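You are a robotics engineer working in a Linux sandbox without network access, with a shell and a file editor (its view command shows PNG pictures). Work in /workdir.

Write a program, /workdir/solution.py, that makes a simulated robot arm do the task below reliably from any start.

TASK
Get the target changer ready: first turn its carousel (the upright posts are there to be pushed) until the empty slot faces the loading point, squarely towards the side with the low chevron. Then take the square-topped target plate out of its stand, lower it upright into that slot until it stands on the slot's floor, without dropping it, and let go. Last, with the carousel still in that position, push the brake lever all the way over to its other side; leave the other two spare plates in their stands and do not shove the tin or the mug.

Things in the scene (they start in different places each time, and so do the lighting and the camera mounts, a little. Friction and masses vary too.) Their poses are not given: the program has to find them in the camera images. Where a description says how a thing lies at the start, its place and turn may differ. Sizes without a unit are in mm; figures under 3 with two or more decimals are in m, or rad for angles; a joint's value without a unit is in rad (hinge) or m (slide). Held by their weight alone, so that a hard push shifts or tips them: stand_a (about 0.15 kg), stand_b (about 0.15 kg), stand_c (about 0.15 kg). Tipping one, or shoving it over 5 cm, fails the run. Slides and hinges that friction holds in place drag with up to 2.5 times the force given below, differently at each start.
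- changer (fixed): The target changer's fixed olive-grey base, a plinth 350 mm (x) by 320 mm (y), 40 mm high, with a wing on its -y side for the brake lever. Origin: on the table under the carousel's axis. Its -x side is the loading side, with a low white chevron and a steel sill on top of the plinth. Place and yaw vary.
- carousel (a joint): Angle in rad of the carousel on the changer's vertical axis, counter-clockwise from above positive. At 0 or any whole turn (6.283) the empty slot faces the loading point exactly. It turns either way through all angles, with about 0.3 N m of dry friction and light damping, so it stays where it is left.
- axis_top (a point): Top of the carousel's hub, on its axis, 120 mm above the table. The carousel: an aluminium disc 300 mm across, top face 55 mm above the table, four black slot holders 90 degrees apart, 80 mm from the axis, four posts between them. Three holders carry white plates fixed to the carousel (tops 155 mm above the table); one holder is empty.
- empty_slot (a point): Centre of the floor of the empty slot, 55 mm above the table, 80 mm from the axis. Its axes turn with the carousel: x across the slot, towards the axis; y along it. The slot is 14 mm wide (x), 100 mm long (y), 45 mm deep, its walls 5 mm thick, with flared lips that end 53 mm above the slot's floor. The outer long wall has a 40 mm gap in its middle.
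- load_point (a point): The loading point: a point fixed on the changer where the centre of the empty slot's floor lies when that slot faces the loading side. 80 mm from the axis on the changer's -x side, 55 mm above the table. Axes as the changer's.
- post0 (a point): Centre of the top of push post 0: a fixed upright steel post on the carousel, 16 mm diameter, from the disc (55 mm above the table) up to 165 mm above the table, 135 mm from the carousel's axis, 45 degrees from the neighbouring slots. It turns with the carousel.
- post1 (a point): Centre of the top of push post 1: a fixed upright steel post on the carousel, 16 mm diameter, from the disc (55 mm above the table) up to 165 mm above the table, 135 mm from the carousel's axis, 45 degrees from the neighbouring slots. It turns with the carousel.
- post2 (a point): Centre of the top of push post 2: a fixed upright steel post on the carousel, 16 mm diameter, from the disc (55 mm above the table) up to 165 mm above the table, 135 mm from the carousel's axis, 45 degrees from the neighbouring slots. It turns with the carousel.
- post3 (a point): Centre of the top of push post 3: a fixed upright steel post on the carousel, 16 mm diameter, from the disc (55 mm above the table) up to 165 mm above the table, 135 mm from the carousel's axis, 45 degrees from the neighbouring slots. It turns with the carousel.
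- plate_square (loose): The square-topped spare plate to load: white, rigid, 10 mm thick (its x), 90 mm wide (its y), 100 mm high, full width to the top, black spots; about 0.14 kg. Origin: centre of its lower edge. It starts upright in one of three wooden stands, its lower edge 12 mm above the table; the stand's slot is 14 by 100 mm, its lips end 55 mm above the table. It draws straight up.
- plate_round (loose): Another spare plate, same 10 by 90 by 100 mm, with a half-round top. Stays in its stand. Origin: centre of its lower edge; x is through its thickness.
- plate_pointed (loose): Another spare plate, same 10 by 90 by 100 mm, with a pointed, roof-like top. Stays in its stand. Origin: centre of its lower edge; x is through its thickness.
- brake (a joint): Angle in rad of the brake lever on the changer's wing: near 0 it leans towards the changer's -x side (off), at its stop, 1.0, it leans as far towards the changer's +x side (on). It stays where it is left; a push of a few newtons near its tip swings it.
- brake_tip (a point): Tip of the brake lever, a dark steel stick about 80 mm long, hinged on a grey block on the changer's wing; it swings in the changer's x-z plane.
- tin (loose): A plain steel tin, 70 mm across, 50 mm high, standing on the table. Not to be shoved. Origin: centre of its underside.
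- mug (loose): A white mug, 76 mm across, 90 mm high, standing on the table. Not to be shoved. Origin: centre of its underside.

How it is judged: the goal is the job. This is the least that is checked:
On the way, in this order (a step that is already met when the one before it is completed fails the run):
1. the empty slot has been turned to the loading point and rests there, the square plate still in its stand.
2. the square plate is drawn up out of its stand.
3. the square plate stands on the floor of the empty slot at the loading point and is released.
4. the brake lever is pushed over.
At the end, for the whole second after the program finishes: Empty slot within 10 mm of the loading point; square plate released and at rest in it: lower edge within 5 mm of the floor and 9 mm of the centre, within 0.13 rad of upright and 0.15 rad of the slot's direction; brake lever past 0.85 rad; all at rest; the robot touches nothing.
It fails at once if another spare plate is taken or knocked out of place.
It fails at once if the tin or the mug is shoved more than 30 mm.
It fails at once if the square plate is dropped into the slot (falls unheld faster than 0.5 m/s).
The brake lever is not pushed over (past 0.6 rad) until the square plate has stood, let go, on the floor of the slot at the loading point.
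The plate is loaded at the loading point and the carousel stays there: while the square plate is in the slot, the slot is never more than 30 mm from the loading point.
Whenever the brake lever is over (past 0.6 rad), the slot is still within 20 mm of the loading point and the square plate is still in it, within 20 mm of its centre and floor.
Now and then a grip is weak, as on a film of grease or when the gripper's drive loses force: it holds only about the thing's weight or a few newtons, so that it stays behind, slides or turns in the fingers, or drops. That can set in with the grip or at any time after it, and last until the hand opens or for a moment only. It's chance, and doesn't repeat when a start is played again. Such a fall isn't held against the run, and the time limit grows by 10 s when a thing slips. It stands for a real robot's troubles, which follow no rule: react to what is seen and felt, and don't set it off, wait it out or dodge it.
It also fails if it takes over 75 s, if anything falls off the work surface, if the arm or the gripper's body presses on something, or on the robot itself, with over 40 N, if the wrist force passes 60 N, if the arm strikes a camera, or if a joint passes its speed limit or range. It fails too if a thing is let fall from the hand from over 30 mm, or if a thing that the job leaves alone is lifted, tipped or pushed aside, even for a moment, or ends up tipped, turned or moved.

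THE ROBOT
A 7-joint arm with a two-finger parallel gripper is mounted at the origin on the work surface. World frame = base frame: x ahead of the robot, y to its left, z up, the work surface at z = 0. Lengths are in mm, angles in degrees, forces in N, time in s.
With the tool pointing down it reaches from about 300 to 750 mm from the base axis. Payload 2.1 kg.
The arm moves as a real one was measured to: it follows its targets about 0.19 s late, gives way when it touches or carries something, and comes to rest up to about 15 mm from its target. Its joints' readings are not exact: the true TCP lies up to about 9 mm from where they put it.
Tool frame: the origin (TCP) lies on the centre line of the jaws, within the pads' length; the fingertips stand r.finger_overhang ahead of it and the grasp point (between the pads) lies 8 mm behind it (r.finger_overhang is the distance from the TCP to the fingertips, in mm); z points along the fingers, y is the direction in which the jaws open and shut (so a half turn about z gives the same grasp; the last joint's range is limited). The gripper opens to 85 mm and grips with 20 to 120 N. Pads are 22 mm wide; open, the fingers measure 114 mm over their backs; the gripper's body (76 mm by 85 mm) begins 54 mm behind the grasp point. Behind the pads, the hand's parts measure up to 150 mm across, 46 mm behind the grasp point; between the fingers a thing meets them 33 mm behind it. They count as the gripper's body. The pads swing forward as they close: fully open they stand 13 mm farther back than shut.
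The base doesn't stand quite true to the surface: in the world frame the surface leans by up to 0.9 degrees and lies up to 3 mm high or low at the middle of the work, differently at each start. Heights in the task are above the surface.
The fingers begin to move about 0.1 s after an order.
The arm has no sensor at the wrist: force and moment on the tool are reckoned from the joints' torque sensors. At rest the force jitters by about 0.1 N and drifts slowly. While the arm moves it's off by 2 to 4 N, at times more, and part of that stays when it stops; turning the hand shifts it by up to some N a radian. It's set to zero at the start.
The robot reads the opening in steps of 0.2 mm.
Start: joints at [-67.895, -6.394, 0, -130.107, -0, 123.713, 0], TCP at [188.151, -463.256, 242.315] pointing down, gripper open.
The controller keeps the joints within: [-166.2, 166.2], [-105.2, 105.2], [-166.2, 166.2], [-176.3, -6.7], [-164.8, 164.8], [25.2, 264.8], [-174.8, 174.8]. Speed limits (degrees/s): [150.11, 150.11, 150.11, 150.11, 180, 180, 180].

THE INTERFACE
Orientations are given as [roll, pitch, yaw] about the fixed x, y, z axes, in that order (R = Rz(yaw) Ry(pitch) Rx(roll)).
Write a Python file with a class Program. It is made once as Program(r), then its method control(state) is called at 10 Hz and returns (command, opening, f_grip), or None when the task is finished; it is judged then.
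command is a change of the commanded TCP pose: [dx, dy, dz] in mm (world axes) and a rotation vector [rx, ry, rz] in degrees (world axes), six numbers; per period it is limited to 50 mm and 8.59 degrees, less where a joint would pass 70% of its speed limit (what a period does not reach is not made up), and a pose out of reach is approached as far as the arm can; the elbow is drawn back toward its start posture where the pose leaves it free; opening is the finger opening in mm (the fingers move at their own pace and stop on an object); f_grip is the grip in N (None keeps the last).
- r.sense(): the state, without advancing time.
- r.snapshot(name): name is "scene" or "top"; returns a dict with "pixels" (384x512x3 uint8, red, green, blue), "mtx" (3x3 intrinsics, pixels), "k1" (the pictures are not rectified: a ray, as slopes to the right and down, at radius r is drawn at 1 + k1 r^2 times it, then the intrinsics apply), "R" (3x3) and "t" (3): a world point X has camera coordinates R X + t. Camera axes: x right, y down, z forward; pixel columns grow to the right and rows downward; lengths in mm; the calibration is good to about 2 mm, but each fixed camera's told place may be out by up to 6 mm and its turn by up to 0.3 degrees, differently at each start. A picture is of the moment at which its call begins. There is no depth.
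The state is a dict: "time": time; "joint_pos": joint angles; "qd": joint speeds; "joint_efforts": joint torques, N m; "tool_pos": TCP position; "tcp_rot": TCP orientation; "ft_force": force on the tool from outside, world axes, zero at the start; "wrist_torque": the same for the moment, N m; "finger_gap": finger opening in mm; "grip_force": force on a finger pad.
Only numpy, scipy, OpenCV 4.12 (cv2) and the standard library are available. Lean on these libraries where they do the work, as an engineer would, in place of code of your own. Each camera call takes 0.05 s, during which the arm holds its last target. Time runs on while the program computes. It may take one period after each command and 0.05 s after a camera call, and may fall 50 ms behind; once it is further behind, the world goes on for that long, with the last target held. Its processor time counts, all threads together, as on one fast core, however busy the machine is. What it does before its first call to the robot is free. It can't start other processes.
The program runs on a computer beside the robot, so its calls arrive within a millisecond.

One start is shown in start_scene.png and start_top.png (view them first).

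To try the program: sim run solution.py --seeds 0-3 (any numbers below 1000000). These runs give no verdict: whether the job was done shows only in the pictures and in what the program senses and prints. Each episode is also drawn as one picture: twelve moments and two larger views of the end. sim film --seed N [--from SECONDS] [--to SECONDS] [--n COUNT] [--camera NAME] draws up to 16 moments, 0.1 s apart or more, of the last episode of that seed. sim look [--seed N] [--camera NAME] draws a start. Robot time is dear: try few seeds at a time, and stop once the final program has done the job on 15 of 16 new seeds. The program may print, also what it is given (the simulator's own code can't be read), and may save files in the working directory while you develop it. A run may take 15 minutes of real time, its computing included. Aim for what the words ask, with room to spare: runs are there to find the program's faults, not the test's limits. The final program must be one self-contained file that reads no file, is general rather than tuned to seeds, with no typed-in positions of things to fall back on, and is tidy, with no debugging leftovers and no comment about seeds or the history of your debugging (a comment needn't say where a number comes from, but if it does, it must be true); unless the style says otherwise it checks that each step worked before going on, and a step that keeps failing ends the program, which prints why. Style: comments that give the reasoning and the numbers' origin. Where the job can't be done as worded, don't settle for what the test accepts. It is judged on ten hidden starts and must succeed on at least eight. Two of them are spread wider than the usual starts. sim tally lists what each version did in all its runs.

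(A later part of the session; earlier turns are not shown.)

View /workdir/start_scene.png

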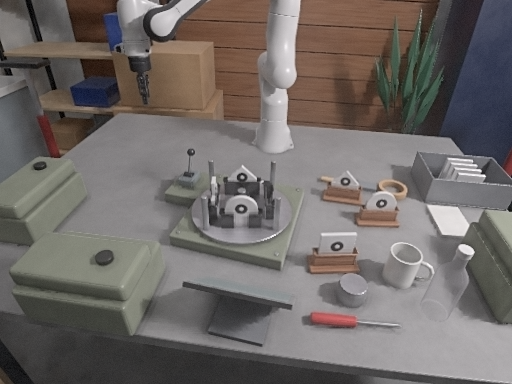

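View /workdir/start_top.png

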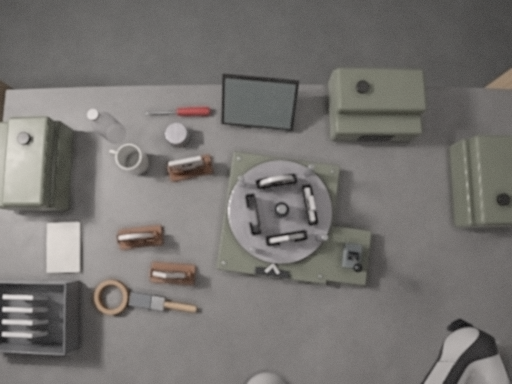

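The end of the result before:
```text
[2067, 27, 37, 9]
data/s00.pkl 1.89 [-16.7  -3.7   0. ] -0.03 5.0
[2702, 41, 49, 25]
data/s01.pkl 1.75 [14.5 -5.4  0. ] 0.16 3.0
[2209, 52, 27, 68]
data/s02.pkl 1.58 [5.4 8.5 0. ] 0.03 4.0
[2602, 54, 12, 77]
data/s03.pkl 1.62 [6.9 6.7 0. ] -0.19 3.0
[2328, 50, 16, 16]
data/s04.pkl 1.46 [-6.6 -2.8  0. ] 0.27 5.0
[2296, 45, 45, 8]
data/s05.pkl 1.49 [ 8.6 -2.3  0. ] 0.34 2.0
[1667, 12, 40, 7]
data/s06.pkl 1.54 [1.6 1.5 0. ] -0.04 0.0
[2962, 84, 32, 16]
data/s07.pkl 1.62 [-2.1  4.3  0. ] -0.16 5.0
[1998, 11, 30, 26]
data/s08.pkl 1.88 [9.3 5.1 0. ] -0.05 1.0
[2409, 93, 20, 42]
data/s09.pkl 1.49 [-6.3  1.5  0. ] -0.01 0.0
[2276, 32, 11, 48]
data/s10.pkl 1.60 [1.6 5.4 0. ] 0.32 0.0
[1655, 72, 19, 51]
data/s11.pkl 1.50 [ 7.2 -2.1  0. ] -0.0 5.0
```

```bash
cd /workdir; rm tmp_s.py; sim run solution.py --seeds 100-107 | grep -v -E "printed"
```

```text
seed 100: ran (42.31 s, 1.31 s of it while the program computed)
  peaks (forces smoothed over 0.04 s; joint_speed as a share of its limit): {'wrist_N': 14.85, 'joint_speed': 0.44}
      0.0 s  changer at [ 541.6 -153.8    0.   -12.7], slot -45.2 degrees from the loading point, square plate at [645.7 243.5  -3.1 -18.2]
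     11.8 s  the arm reads [ 2.2  0.7 -1.6] off the map
     19.1 s  the slot is -0.4 degrees from the loading point
     32.3 s  the plate has stopped 3.3 mm above the slot's floor
     33.4 s  the plate stands in the slot
     40.8 s  brake lever at 0.99 rad
     40.8 s  done; the slot is -0.4 degrees from the loading point
seed 101: ran (44.54 s, 2.44 s of it while the program computed)
  peaks (forces smoothed over 0.04 s; joint_speed as a share of its limit): {'wrist_N': 15.72, 'joint_speed': 0.53}
      0.0 s  changer at [ 597.9 -110.5    0.     1.3], slot -123.7 degrees from the loading point, square plate at [367.8 301.3  -5.3 -24.4]
     12.9 s  the arm reads [-0.6 -7.  -1.8] off the map
     20.0 s  the slot is 0.2 degrees from the loading point
     34.2 s  the plate has stopped -0.3 mm above the slot's floor
     35.3 s  the plate stands in the slot
     43.0 s  brake lever at 0.98 rad
     43.0 s  done; the slot is 0.1 degrees from the loading point
seed 102: ran (42.98 s, 1.48 s of it while the program computed)
  peaks (forces smoothed over 0.04 s; joint_speed as a share of its limit): {'wrist_N': 15.84, 'joint_speed': 0.54}
      0.0 s  changer at [ 529.1 -201.     0.    -2.3], slot 95.8 degrees from the loading point, square plate at [442.3 364.6   7.5   6.9]
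     11.9 s  the arm reads [ -4.5 -11.   -4.1] off the map
     19.0 s  the slot is -0.7 degrees from the loading point
     32.9 s  the plate has stopped -0.7 mm above the slot's floor
     34.0 s  the plate stands in the slot
     41.5 s  brake lever at 0.98 rad
     41.5 s  done; the slot is -0.7 degrees from the loading point
seed 103: ran (41.66 s, 1.16 s of it while the program computed)
  peaks (forces smoothed over 0.04 s; joint_speed as a share of its limit): {'wrist_N': 13.51, 'joint_speed': 0.63}
      0.0 s  changer at [ 576.6 -133.5    0.    10.4], slot 40.7 degrees from the loading point, square plate at [570.2 279.3   0.5 -17.2]
     12.2 s  the arm reads [  1.4 -19.3  -3.2] off the map
     18.4 s  the slot is -0.1 degrees from the loading point
     31.4 s  the plate has stopped -2.2 mm above the slot's floor
     32.5 s  the plate stands in the slot
     40.1 s  brake lever at 0.98 rad
     40.1 s  done; the slot is -0.2 degrees from the loading point
seed 104: ran (44.77 s, 1.67 s of it while the program computed)
  peaks (forces smoothed over 0.04 s; joint_speed as a share of its limit): {'wrist_N': 13.65, 'joint_speed': 0.43}
      0.0 s  changer at [ 572.7 -125.7    0.    -1.4], slot -65.1 degrees from the loading point, square plate at [431.8 400.4   2.5   1.2]
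     12.5 s  the arm reads [  5.3 -11.3  -3.7] off the map
     20.1 s  the slot is -0.2 degrees from the loading point
     34.6 s  the plate has stopped -0.4 mm above the slot's floor
     35.7 s  the plate stands in the slot
     43.3 s  brake lever at 0.99 rad
     43.3 s  done; the slot is -0.3 degrees from the loading point
seed 105: ran (40.35 s, 1.15 s of it while the program computed)
  peaks (forces smoothed over 0.04 s; joint_speed as a share of its limit): {'wrist_N': 13.63, 'joint_speed': 0.54}
      0.0 s  changer at [564.7 -76.5   0.  -11.4], slot 54.7 degrees from the loading point, square plate at [380.6 245.7   3.7  -4.1]
     12.3 s  the arm reads [ -5.1 -15.6   1.3] off the map
     18.4 s  the slot is -0.3 degrees from the loading point
     30.4 s  the plate has stopped 5.4 mm above the slot's floor
     31.6 s  the plate stands in the slot
     38.9 s  brake lever at 0.98 rad
     38.9 s  done; the slot is -0.5 degrees from the loading point
seed 106: ran (42.55 s, 1.75 s of it while the program computed)
  peaks (forces smoothed over 0.04 s; joint_speed as a share of its limit): {'wrist_N': 12.49, 'joint_speed': 0.46}
      0.0 s  changer at [ 559.  -184.9    0.    -7. ], slot -75.2 degrees from the loading point, square plate at [559.1 182.3   3.7  16.1]
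     12.0 s  the arm reads [-0.5 -5.1 -3.7] off the map
     18.5 s  the slot is 0.3 degrees from the loading point
     32.1 s  the plate has stopped -0.8 mm above the slot's floor
     33.2 s  the plate stands in the slot
     41.0 s  brake lever at 0.98 rad
     41.0 s  done; the slot is 0.3 degrees from the loading point
seed 107: ran (46.75 s, 1.2 s of it while the program computed)
  peaks (forces smoothed over 0.04 s; joint_speed as a share of its limit): {'wrist_N': 12.68, 'joint_speed': 0.44}
      0.0 s  changer at [ 547.  -132.7    0.    -7.3], slot -67.3 degrees from the loading point, square plate at [594.8 227.   -1.3  29.5]
     11.7 s  the arm reads [-1.1 -0.9 -0.3] off the map
     18.0 s  the slot is -0.0 degrees from the loading point
     24.5 s  the grip is weak: gripping again
     36.7 s  the plate has stopped -0.1 mm above the slot's floor
     37.8 s  the plate stands in the slot
     45.2 s  brake lever at 0.98 rad
     45.2 s  done; the slot is -0.2 degrees from the loading point
seed 100 drawn, picture: /workdir/pics/film_45_100.png
seed 101 drawn, picture: /workdir/pics/film_45_101.png
seed 102 drawn, picture: /workdir/pics/film_45_102.png
seed 103 drawn, picture: /workdir/pics/film_45_103.png
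seed 104 drawn, picture: /workdir/pics/film_45_104.png
seed 105 drawn, picture: /workdir/pics/film_45_105.png
seed 106 drawn, picture: /workdir/pics/film_45_106.png
seed 107 drawn, picture: /workdir/pics/film_45_107.png
8 run
```

```bash
cd /workdir; sim film --seed 107 --from 22.5 --to 30 --n 12; cp pics/part_*_107.png pics/p107.png; sim film --seed 105 --from 28.4 --to 31.4 --n 12; cp pics/part_*_105.png pics/p105.png; sim run solution.py --seeds 108-115 | grep -v -E "printed"
```

View /workdir/pics/p107.png

View /workdir/pics/p105.png

```text
picture: /workdir/pics/part_1_107.png
picture: /workdir/pics/part_2_105.png
seed 108: ran (49.34 s, 1.89 s of it while the program computed)
  peaks (forces smoothed over 0.04 s; joint_speed as a share of its limit): {'wrist_N': 16.38, 'joint_speed': 0.54}
      0.0 s  changer at [ 540.3 -119.7    0.     1.1], slot -119.2 degrees from the loading point, square plate at [582.7 300.4   0.8 -28.3]
     12.5 s  the arm reads [-0.9 -3.3 -0.8] off the map
     19.6 s  the slot is -0.1 degrees from the loading point
     26.6 s  the grip is weak: gripping again
     39.1 s  the plate has stopped 0.5 mm above the slot's floor
     40.2 s  the plate stands in the slot
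     47.8 s  brake lever at 0.98 rad
     47.8 s  done; the slot is -0.1 degrees from the loading point
seed 109: ran (47.38 s, 1.82 s of it while the program computed)
  peaks (forces smoothed over 0.04 s; joint_speed as a share of its limit): {'wrist_N': 12.38, 'joint_speed': 0.54}
      0.0 s  changer at [573.  -31.6   0.   -8.2], slot 113.1 degrees from the loading point, square plate at [547.4 298.6  -4.5   8. ]
     12.2 s  the arm reads [4.4 3.4 1. ] off the map
     19.3 s  the slot is -0.5 degrees from the loading point
     25.6 s  the grip is weak: gripping again
     37.5 s  the plate has stopped 0.6 mm above the slot's floor
     38.6 s  the plate stands in the slot
     45.8 s  brake lever at 0.98 rad
     45.8 s  done; the slot is -0.6 degrees from the loading point
seed 110: ran (42.91 s, 1.41 s of it while the program computed)
  peaks (forces smoothed over 0.04 s; joint_speed as a share of its limit): {'wrist_N': 17.24, 'joint_speed': 0.48}
      0.0 s  changer at [ 582.3 -158.7    0.     5.1], slot -94.7 degrees from the loading point, square plate at [354.7 299.9  -6.9  -1.8]
     11.9 s  the arm reads [10.  -7.8 -1.3] off the map
     18.7 s  the slot is 0.3 degrees from the loading point
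     32.9 s  the plate has stopped -4.8 mm above the slot's floor
     34.0 s  the plate stands in the slot
     41.3 s  brake lever at 0.98 rad
     41.3 s  done; the slot is 0.3 degrees from the loading point
seed 111: ran (42.59 s, 1.69 s of it while the program computed)
  peaks (forces smoothed over 0.04 s; joint_speed as a share of its limit): {'wrist_N': 11.62, 'joint_speed': 0.63}
      0.0 s  changer at [ 558.8 -160.5    0.    11.4], slot 88.6 degrees from the loading point, square plate at [399.8 319.7  -1.7 -11.3]
     12.2 s  the arm reads [1.2 1.3 1.8] off the map
     19.2 s  the slot is -0.1 degrees from the loading point
     32.5 s  the plate has stopped 0.4 mm above the slot's floor
     33.6 s  the plate stands in the slot
     41.1 s  brake lever at 0.98 rad
     41.1 s  done; the slot is -0.1 degrees from the loading point
seed 112: ran (45.61 s, 2.01 s of it while the program computed)
  peaks (forces smoothed over 0.04 s; joint_speed as a share of its limit): {'wrist_N': 12.22, 'joint_speed': 0.51}
      0.0 s  changer at [ 593.  -151.8    0.    11.4], slot -171.7 degrees from the loading point, square plate at [446.7 318.9  -5.9 -12.4]
     12.5 s  the arm reads [ -1.3 -12.   -2.6] off the map
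     20.6 s  the slot is 0.3 degrees from the loading point
     35.2 s  the plate has stopped 0.9 mm above the slot's floor
     36.3 s  the plate stands in the slot
     44.0 s  brake lever at 0.98 rad
     44.0 s  done; the slot is 0.3 degrees from the loading point
seed 113: ran (42.49 s, 1.79 s of it while the program computed)
  peaks (forces smoothed over 0.04 s; joint_speed as a share of its limit): {'wrist_N': 16.23, 'joint_speed': 0.54}
      0.0 s  changer at [577.  -63.7   0.  -14. ], slot -114.8 degrees from the loading point, square plate at [516.3 298.    3.3  12.8]
     12.5 s  the arm reads [-5.4 -8.4  0.8] off the map
     19.7 s  the slot is -0.0 degrees from the loading point
     32.7 s  the plate has stopped 2.0 mm above the slot's floor
     33.8 s  the plate stands in the slot
     41.0 s  brake lever at 0.98 rad
     41.0 s  done; the slot is -0.1 degrees from the loading point
seed 114: ran (46.99 s, 2.09 s of it while the program computed)
  peaks (forces smoothed over 0.04 s; joint_speed as a share of its limit): {'wrist_N': 16.83, 'joint_speed': 0.69}
      0.0 s  changer at [ 537.  -187.1    0.     7.1], slot -164.1 degrees from the loading point, square plate at [374.7 296.5  -3.3 -23.6]
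     12.6 s  the arm reads [ 3.6  1.6 -1.2] off the map
     20.3 s  the slot is 0.2 degrees from the loading point
     34.5 s  the plate has stopped 2.2 mm above the slot's floor
     35.6 s  the plate stands in the slot
     45.5 s  brake lever at 0.99 rad
     45.5 s  done; the slot is 0.3 degrees from the loading point
seed 115: ran (43.1 s, 1.5 s of it while the program computed)
  peaks (forces smoothed over 0.04 s; joint_speed as a share of its limit): {'wrist_N': 12.44, 'joint_speed': 0.5}
      0.0 s  changer at [ 541.3 -262.8    0.    -0.4], slot -45.9 degrees from the loading point, square plate at [422.9 302.5  -2.6   6.5]
     12.1 s  the arm reads [-1.  -9.2 -1. ] off the map
     19.3 s  the slot is -0.5 degrees from the loading point
     32.8 s  the plate has stopped 0.6 mm above the slot's floor
     33.9 s  the plate stands in the slot
     41.6 s  brake lever at 0.98 rad
     41.6 s  done; the slot is -0.6 degrees from the loading point
seed 108 drawn, picture: /workdir/pics/film_53_108.png
seed 109 drawn, picture: /workdir/pics/film_53_109.png
seed 110 drawn, picture: /workdir/pics/film_53_110.png
seed 111 drawn, picture: /workdir/pics/film_53_111.png
seed 112 drawn, picture: /workdir/pics/film_53_112.png
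seed 113 drawn, picture: /workdir/pics/film_53_113.png
seed 114 drawn, picture: /workdir/pics/film_53_114.png
seed 115 drawn, picture: /workdir/pics/film_53_115.png
8 run
```

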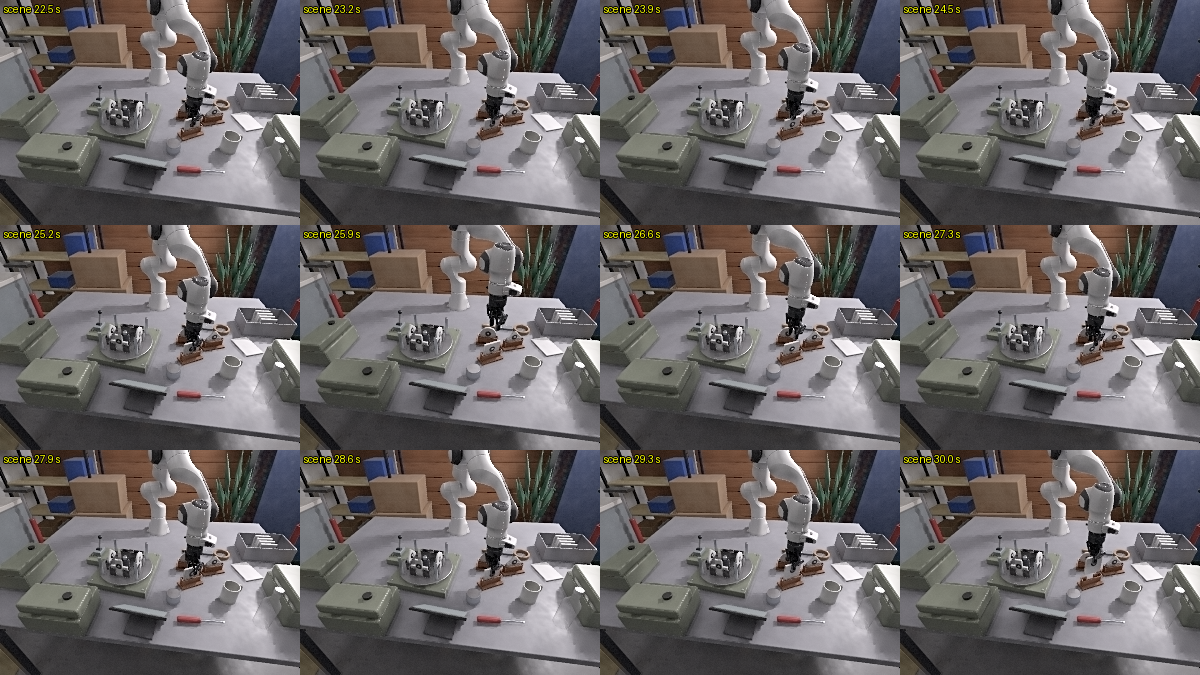

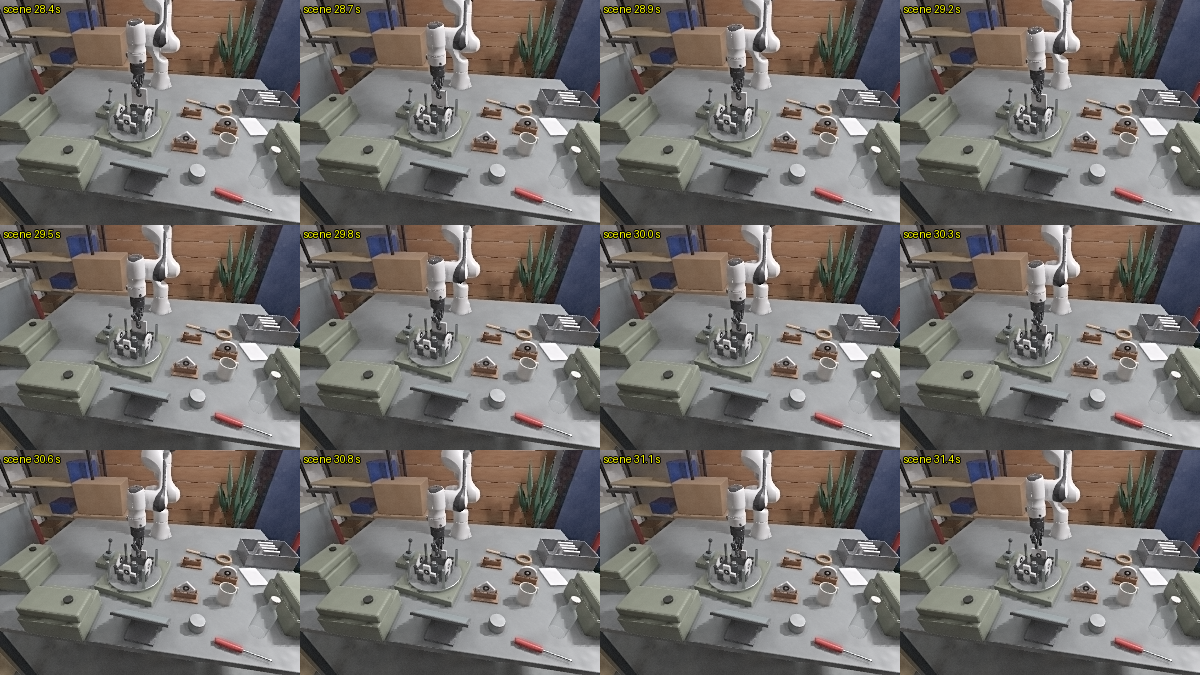

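```bash
cd /workdir; python3 - <<'E'
import cv2,numpy as np,glob
T=[];S=[]
for k in range(100,116):
    im=cv2.imread(glob.glob(f'pics/film_*_{k}.png')[0])
    t=im[675+120:675+380,90:520].copy();s=cv2.resize(im[675+130:675+340,600+100:600+540],None,fx=1.1,fy=1.1)
    for x in(t,s): cv2.putText(x,str(k),(3,14),0,.5,(0,255,255))
    T.append(t);S.append(s)
for n,A in(('a',T),('b',S)): cv2.imwrite(f'pics/{n}.png',cv2.convertScaleAbs(np.vstack([np.hstack(A[i:i+4]) for i in range(0,16,4)]),alpha=1.25))
E
sim tally | tail -8; grep -n -i -E "dbg|seed|open\(" solution.py; wc -l solution.py
```

View /workdir/pics/a.png

View /workdir/pics/b.png

```text
version 5, dev.py: 4 runs, on seeds 3-6; peak wrist force 15 N, highest fall 0 mm, largest shift of a thing to be left alone 13 mm
version 6, dev.py: 6 runs, on seeds 6-11; peak wrist force 17 N, highest fall 0 mm, largest shift of a thing to be left alone 5 mm
version 7, dev1.py: 1 runs, on seeds 12; peak wrist force 35 N, highest fall 0 mm, largest shift of a thing to be left alone 5 mm
version 8, dev2.py: 1 runs, on seeds 13; peak wrist force 14 N, highest fall 16 mm, largest shift of a thing to be left alone 6 mm
version 9, dev1.py: 1 runs, on seeds 14; peak wrist force 16 N, highest fall 0 mm, largest shift of a thing to be left alone 6 mm
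version 10, dev.py: 4 runs, on seeds 15-18; peak wrist force 16 N, highest fall 0 mm, largest shift of a thing to be left alone 6 mm
version 11, dev.py: 4 runs, on seeds 1,9,14,16; peak wrist force 17 N, highest fall 0 mm, largest shift of a thing to be left alone 2 mm
version 12, solution.py as it stands: 16 runs, on seeds 100-115; peak wrist force 17 N, highest fall 0 mm, largest shift of a thing to be left alone 4 mm
1035 solution.py
```

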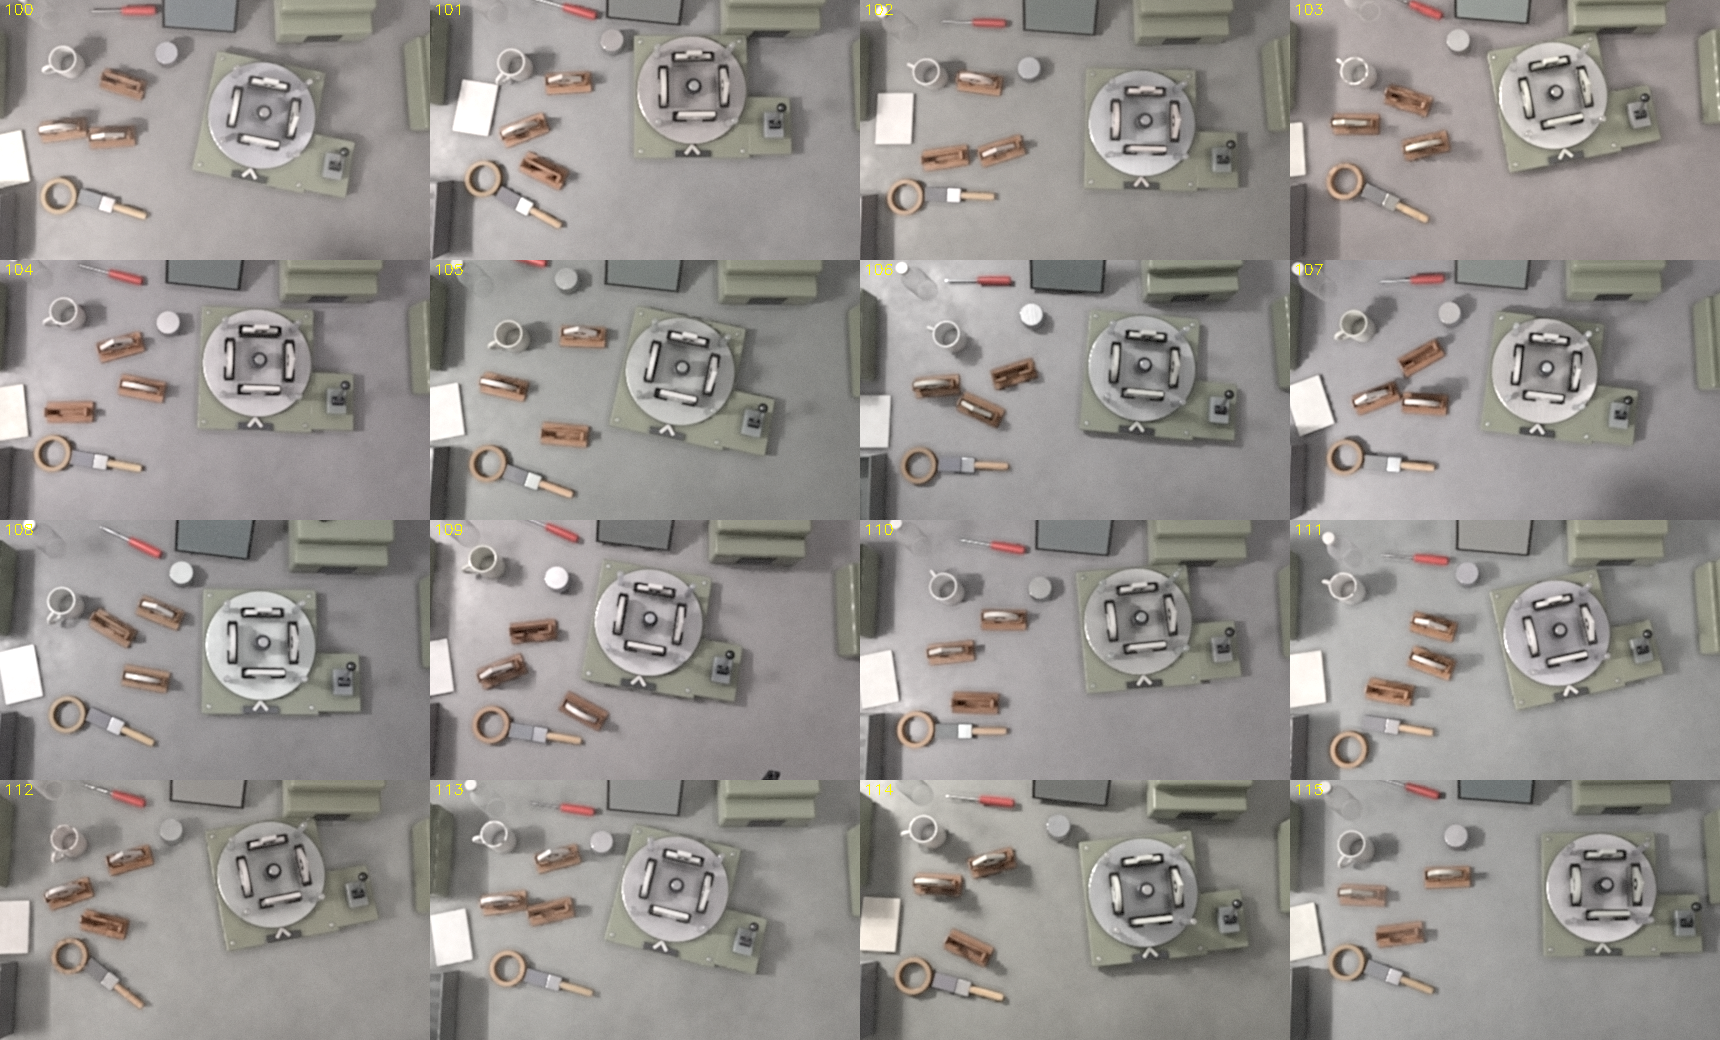

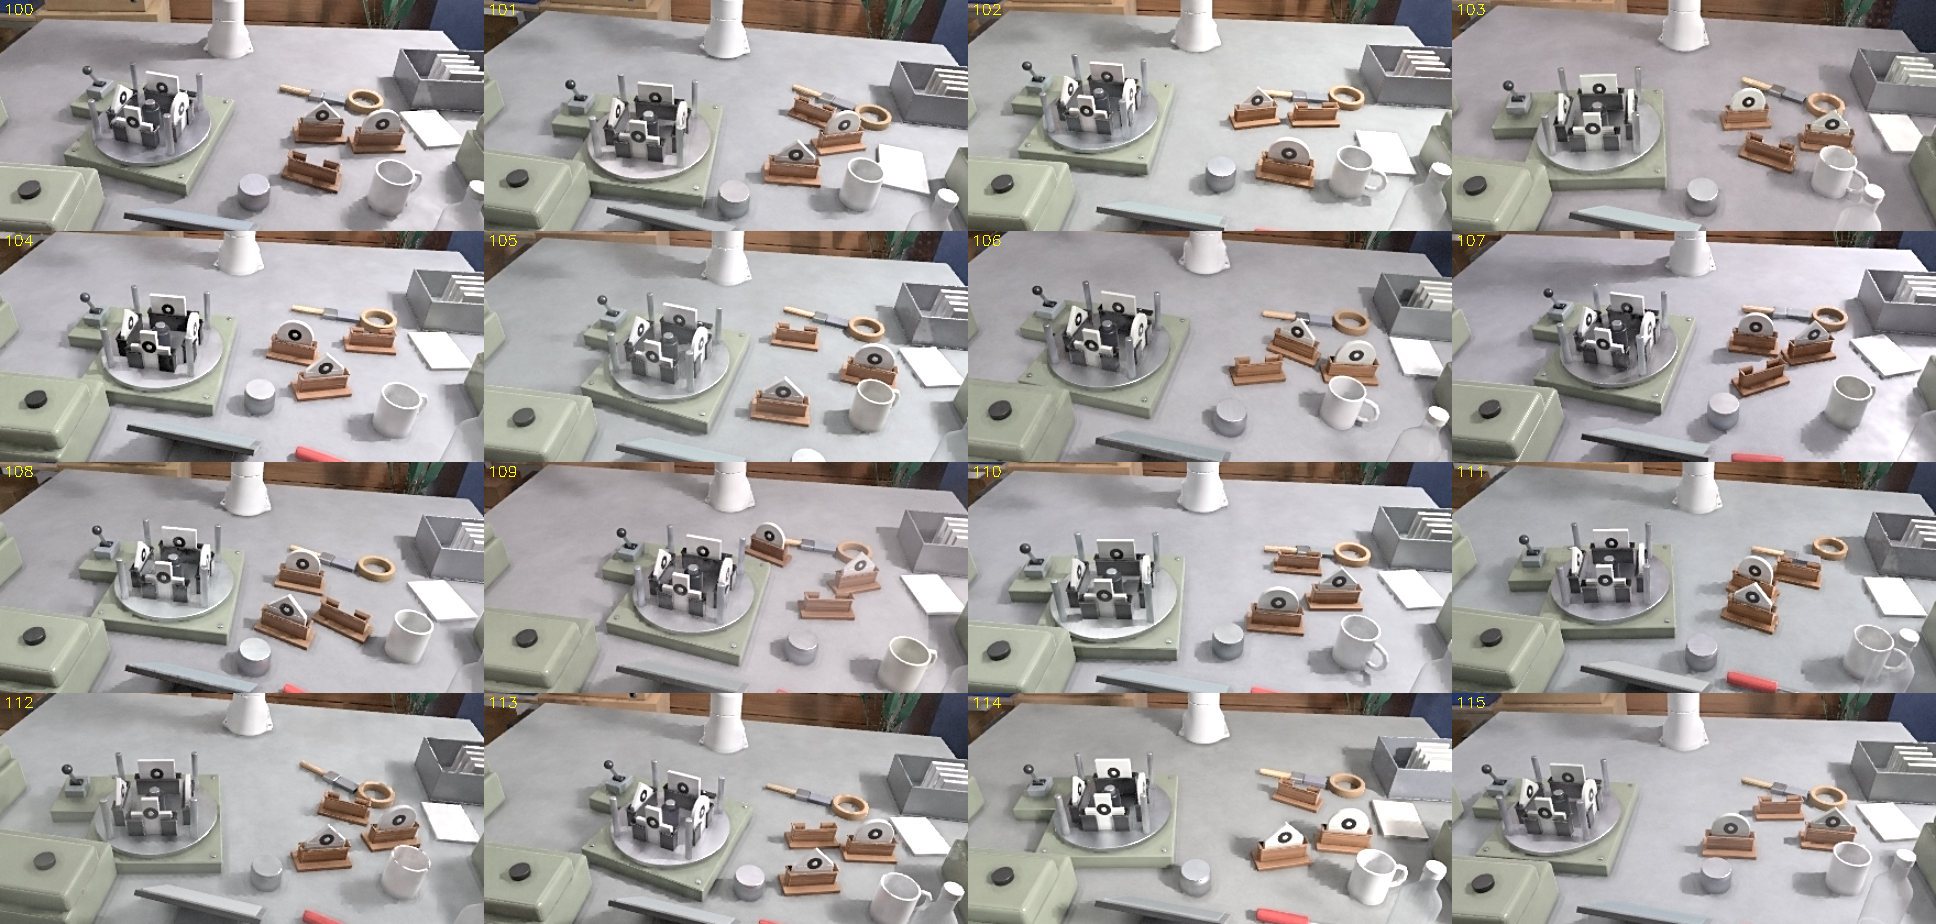

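```bash
cd /workdir; grep -E "^\s*(def|class) " solution.py | sort | uniq -d; python3 - <<'E'
import re
s=open('solution.py').read()
print([n for n in set(re.findall(r'def (\w+)',s))|set(re.findall(r'\b[A-Z_]{4,}\b',s)) if len(re.findall(r'\b'+n+r'\b',s))<2]); print(re.findall(r'^(?:import|from) .*',s,re.M))
E
sim tally | head -6
```

```text
    def __init__(self, robot):
['control', 'INTER_AREA']
['from collections import namedtuple', 'from itertools import permutations', 'import cv2', 'import numpy as np', 'from scipy.ndimage import map_coordinates', 'from scipy.optimize import least_squares', 'from scipy.spatial.transform import Rotation']
version 1, cap.py: 12 runs, on seeds 0-11; peak wrist force 0 N, highest fall 0 mm, largest shift of a thing to be left alone 0 mm
version 2, exp1.py: 1 runs, on seeds 1; peak wrist force 1 N, highest fall 0 mm, largest shift of a thing to be left alone 0 mm
version 3, dev.py: 1 runs, on seeds 1; peak wrist force 13 N, highest fall 0 mm, largest shift of a thing to be left alone 2 mm
version 4, dev.py: 2 runs, on seeds 2-3; peak wrist force 16 N, highest fall 0 mm, largest shift of a thing to be left alone 16 mm
version 5, dev.py: 4 runs, on seeds 3-6; peak wrist force 15 N, highest fall 0 mm, largest shift of a thing to be left alone 13 mm
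version 6, dev.py: 6 runs, on seeds 6-11; peak wrist force 17 N, highest fall 0 mm, largest shift of a thing to be left alone 5 mm
```

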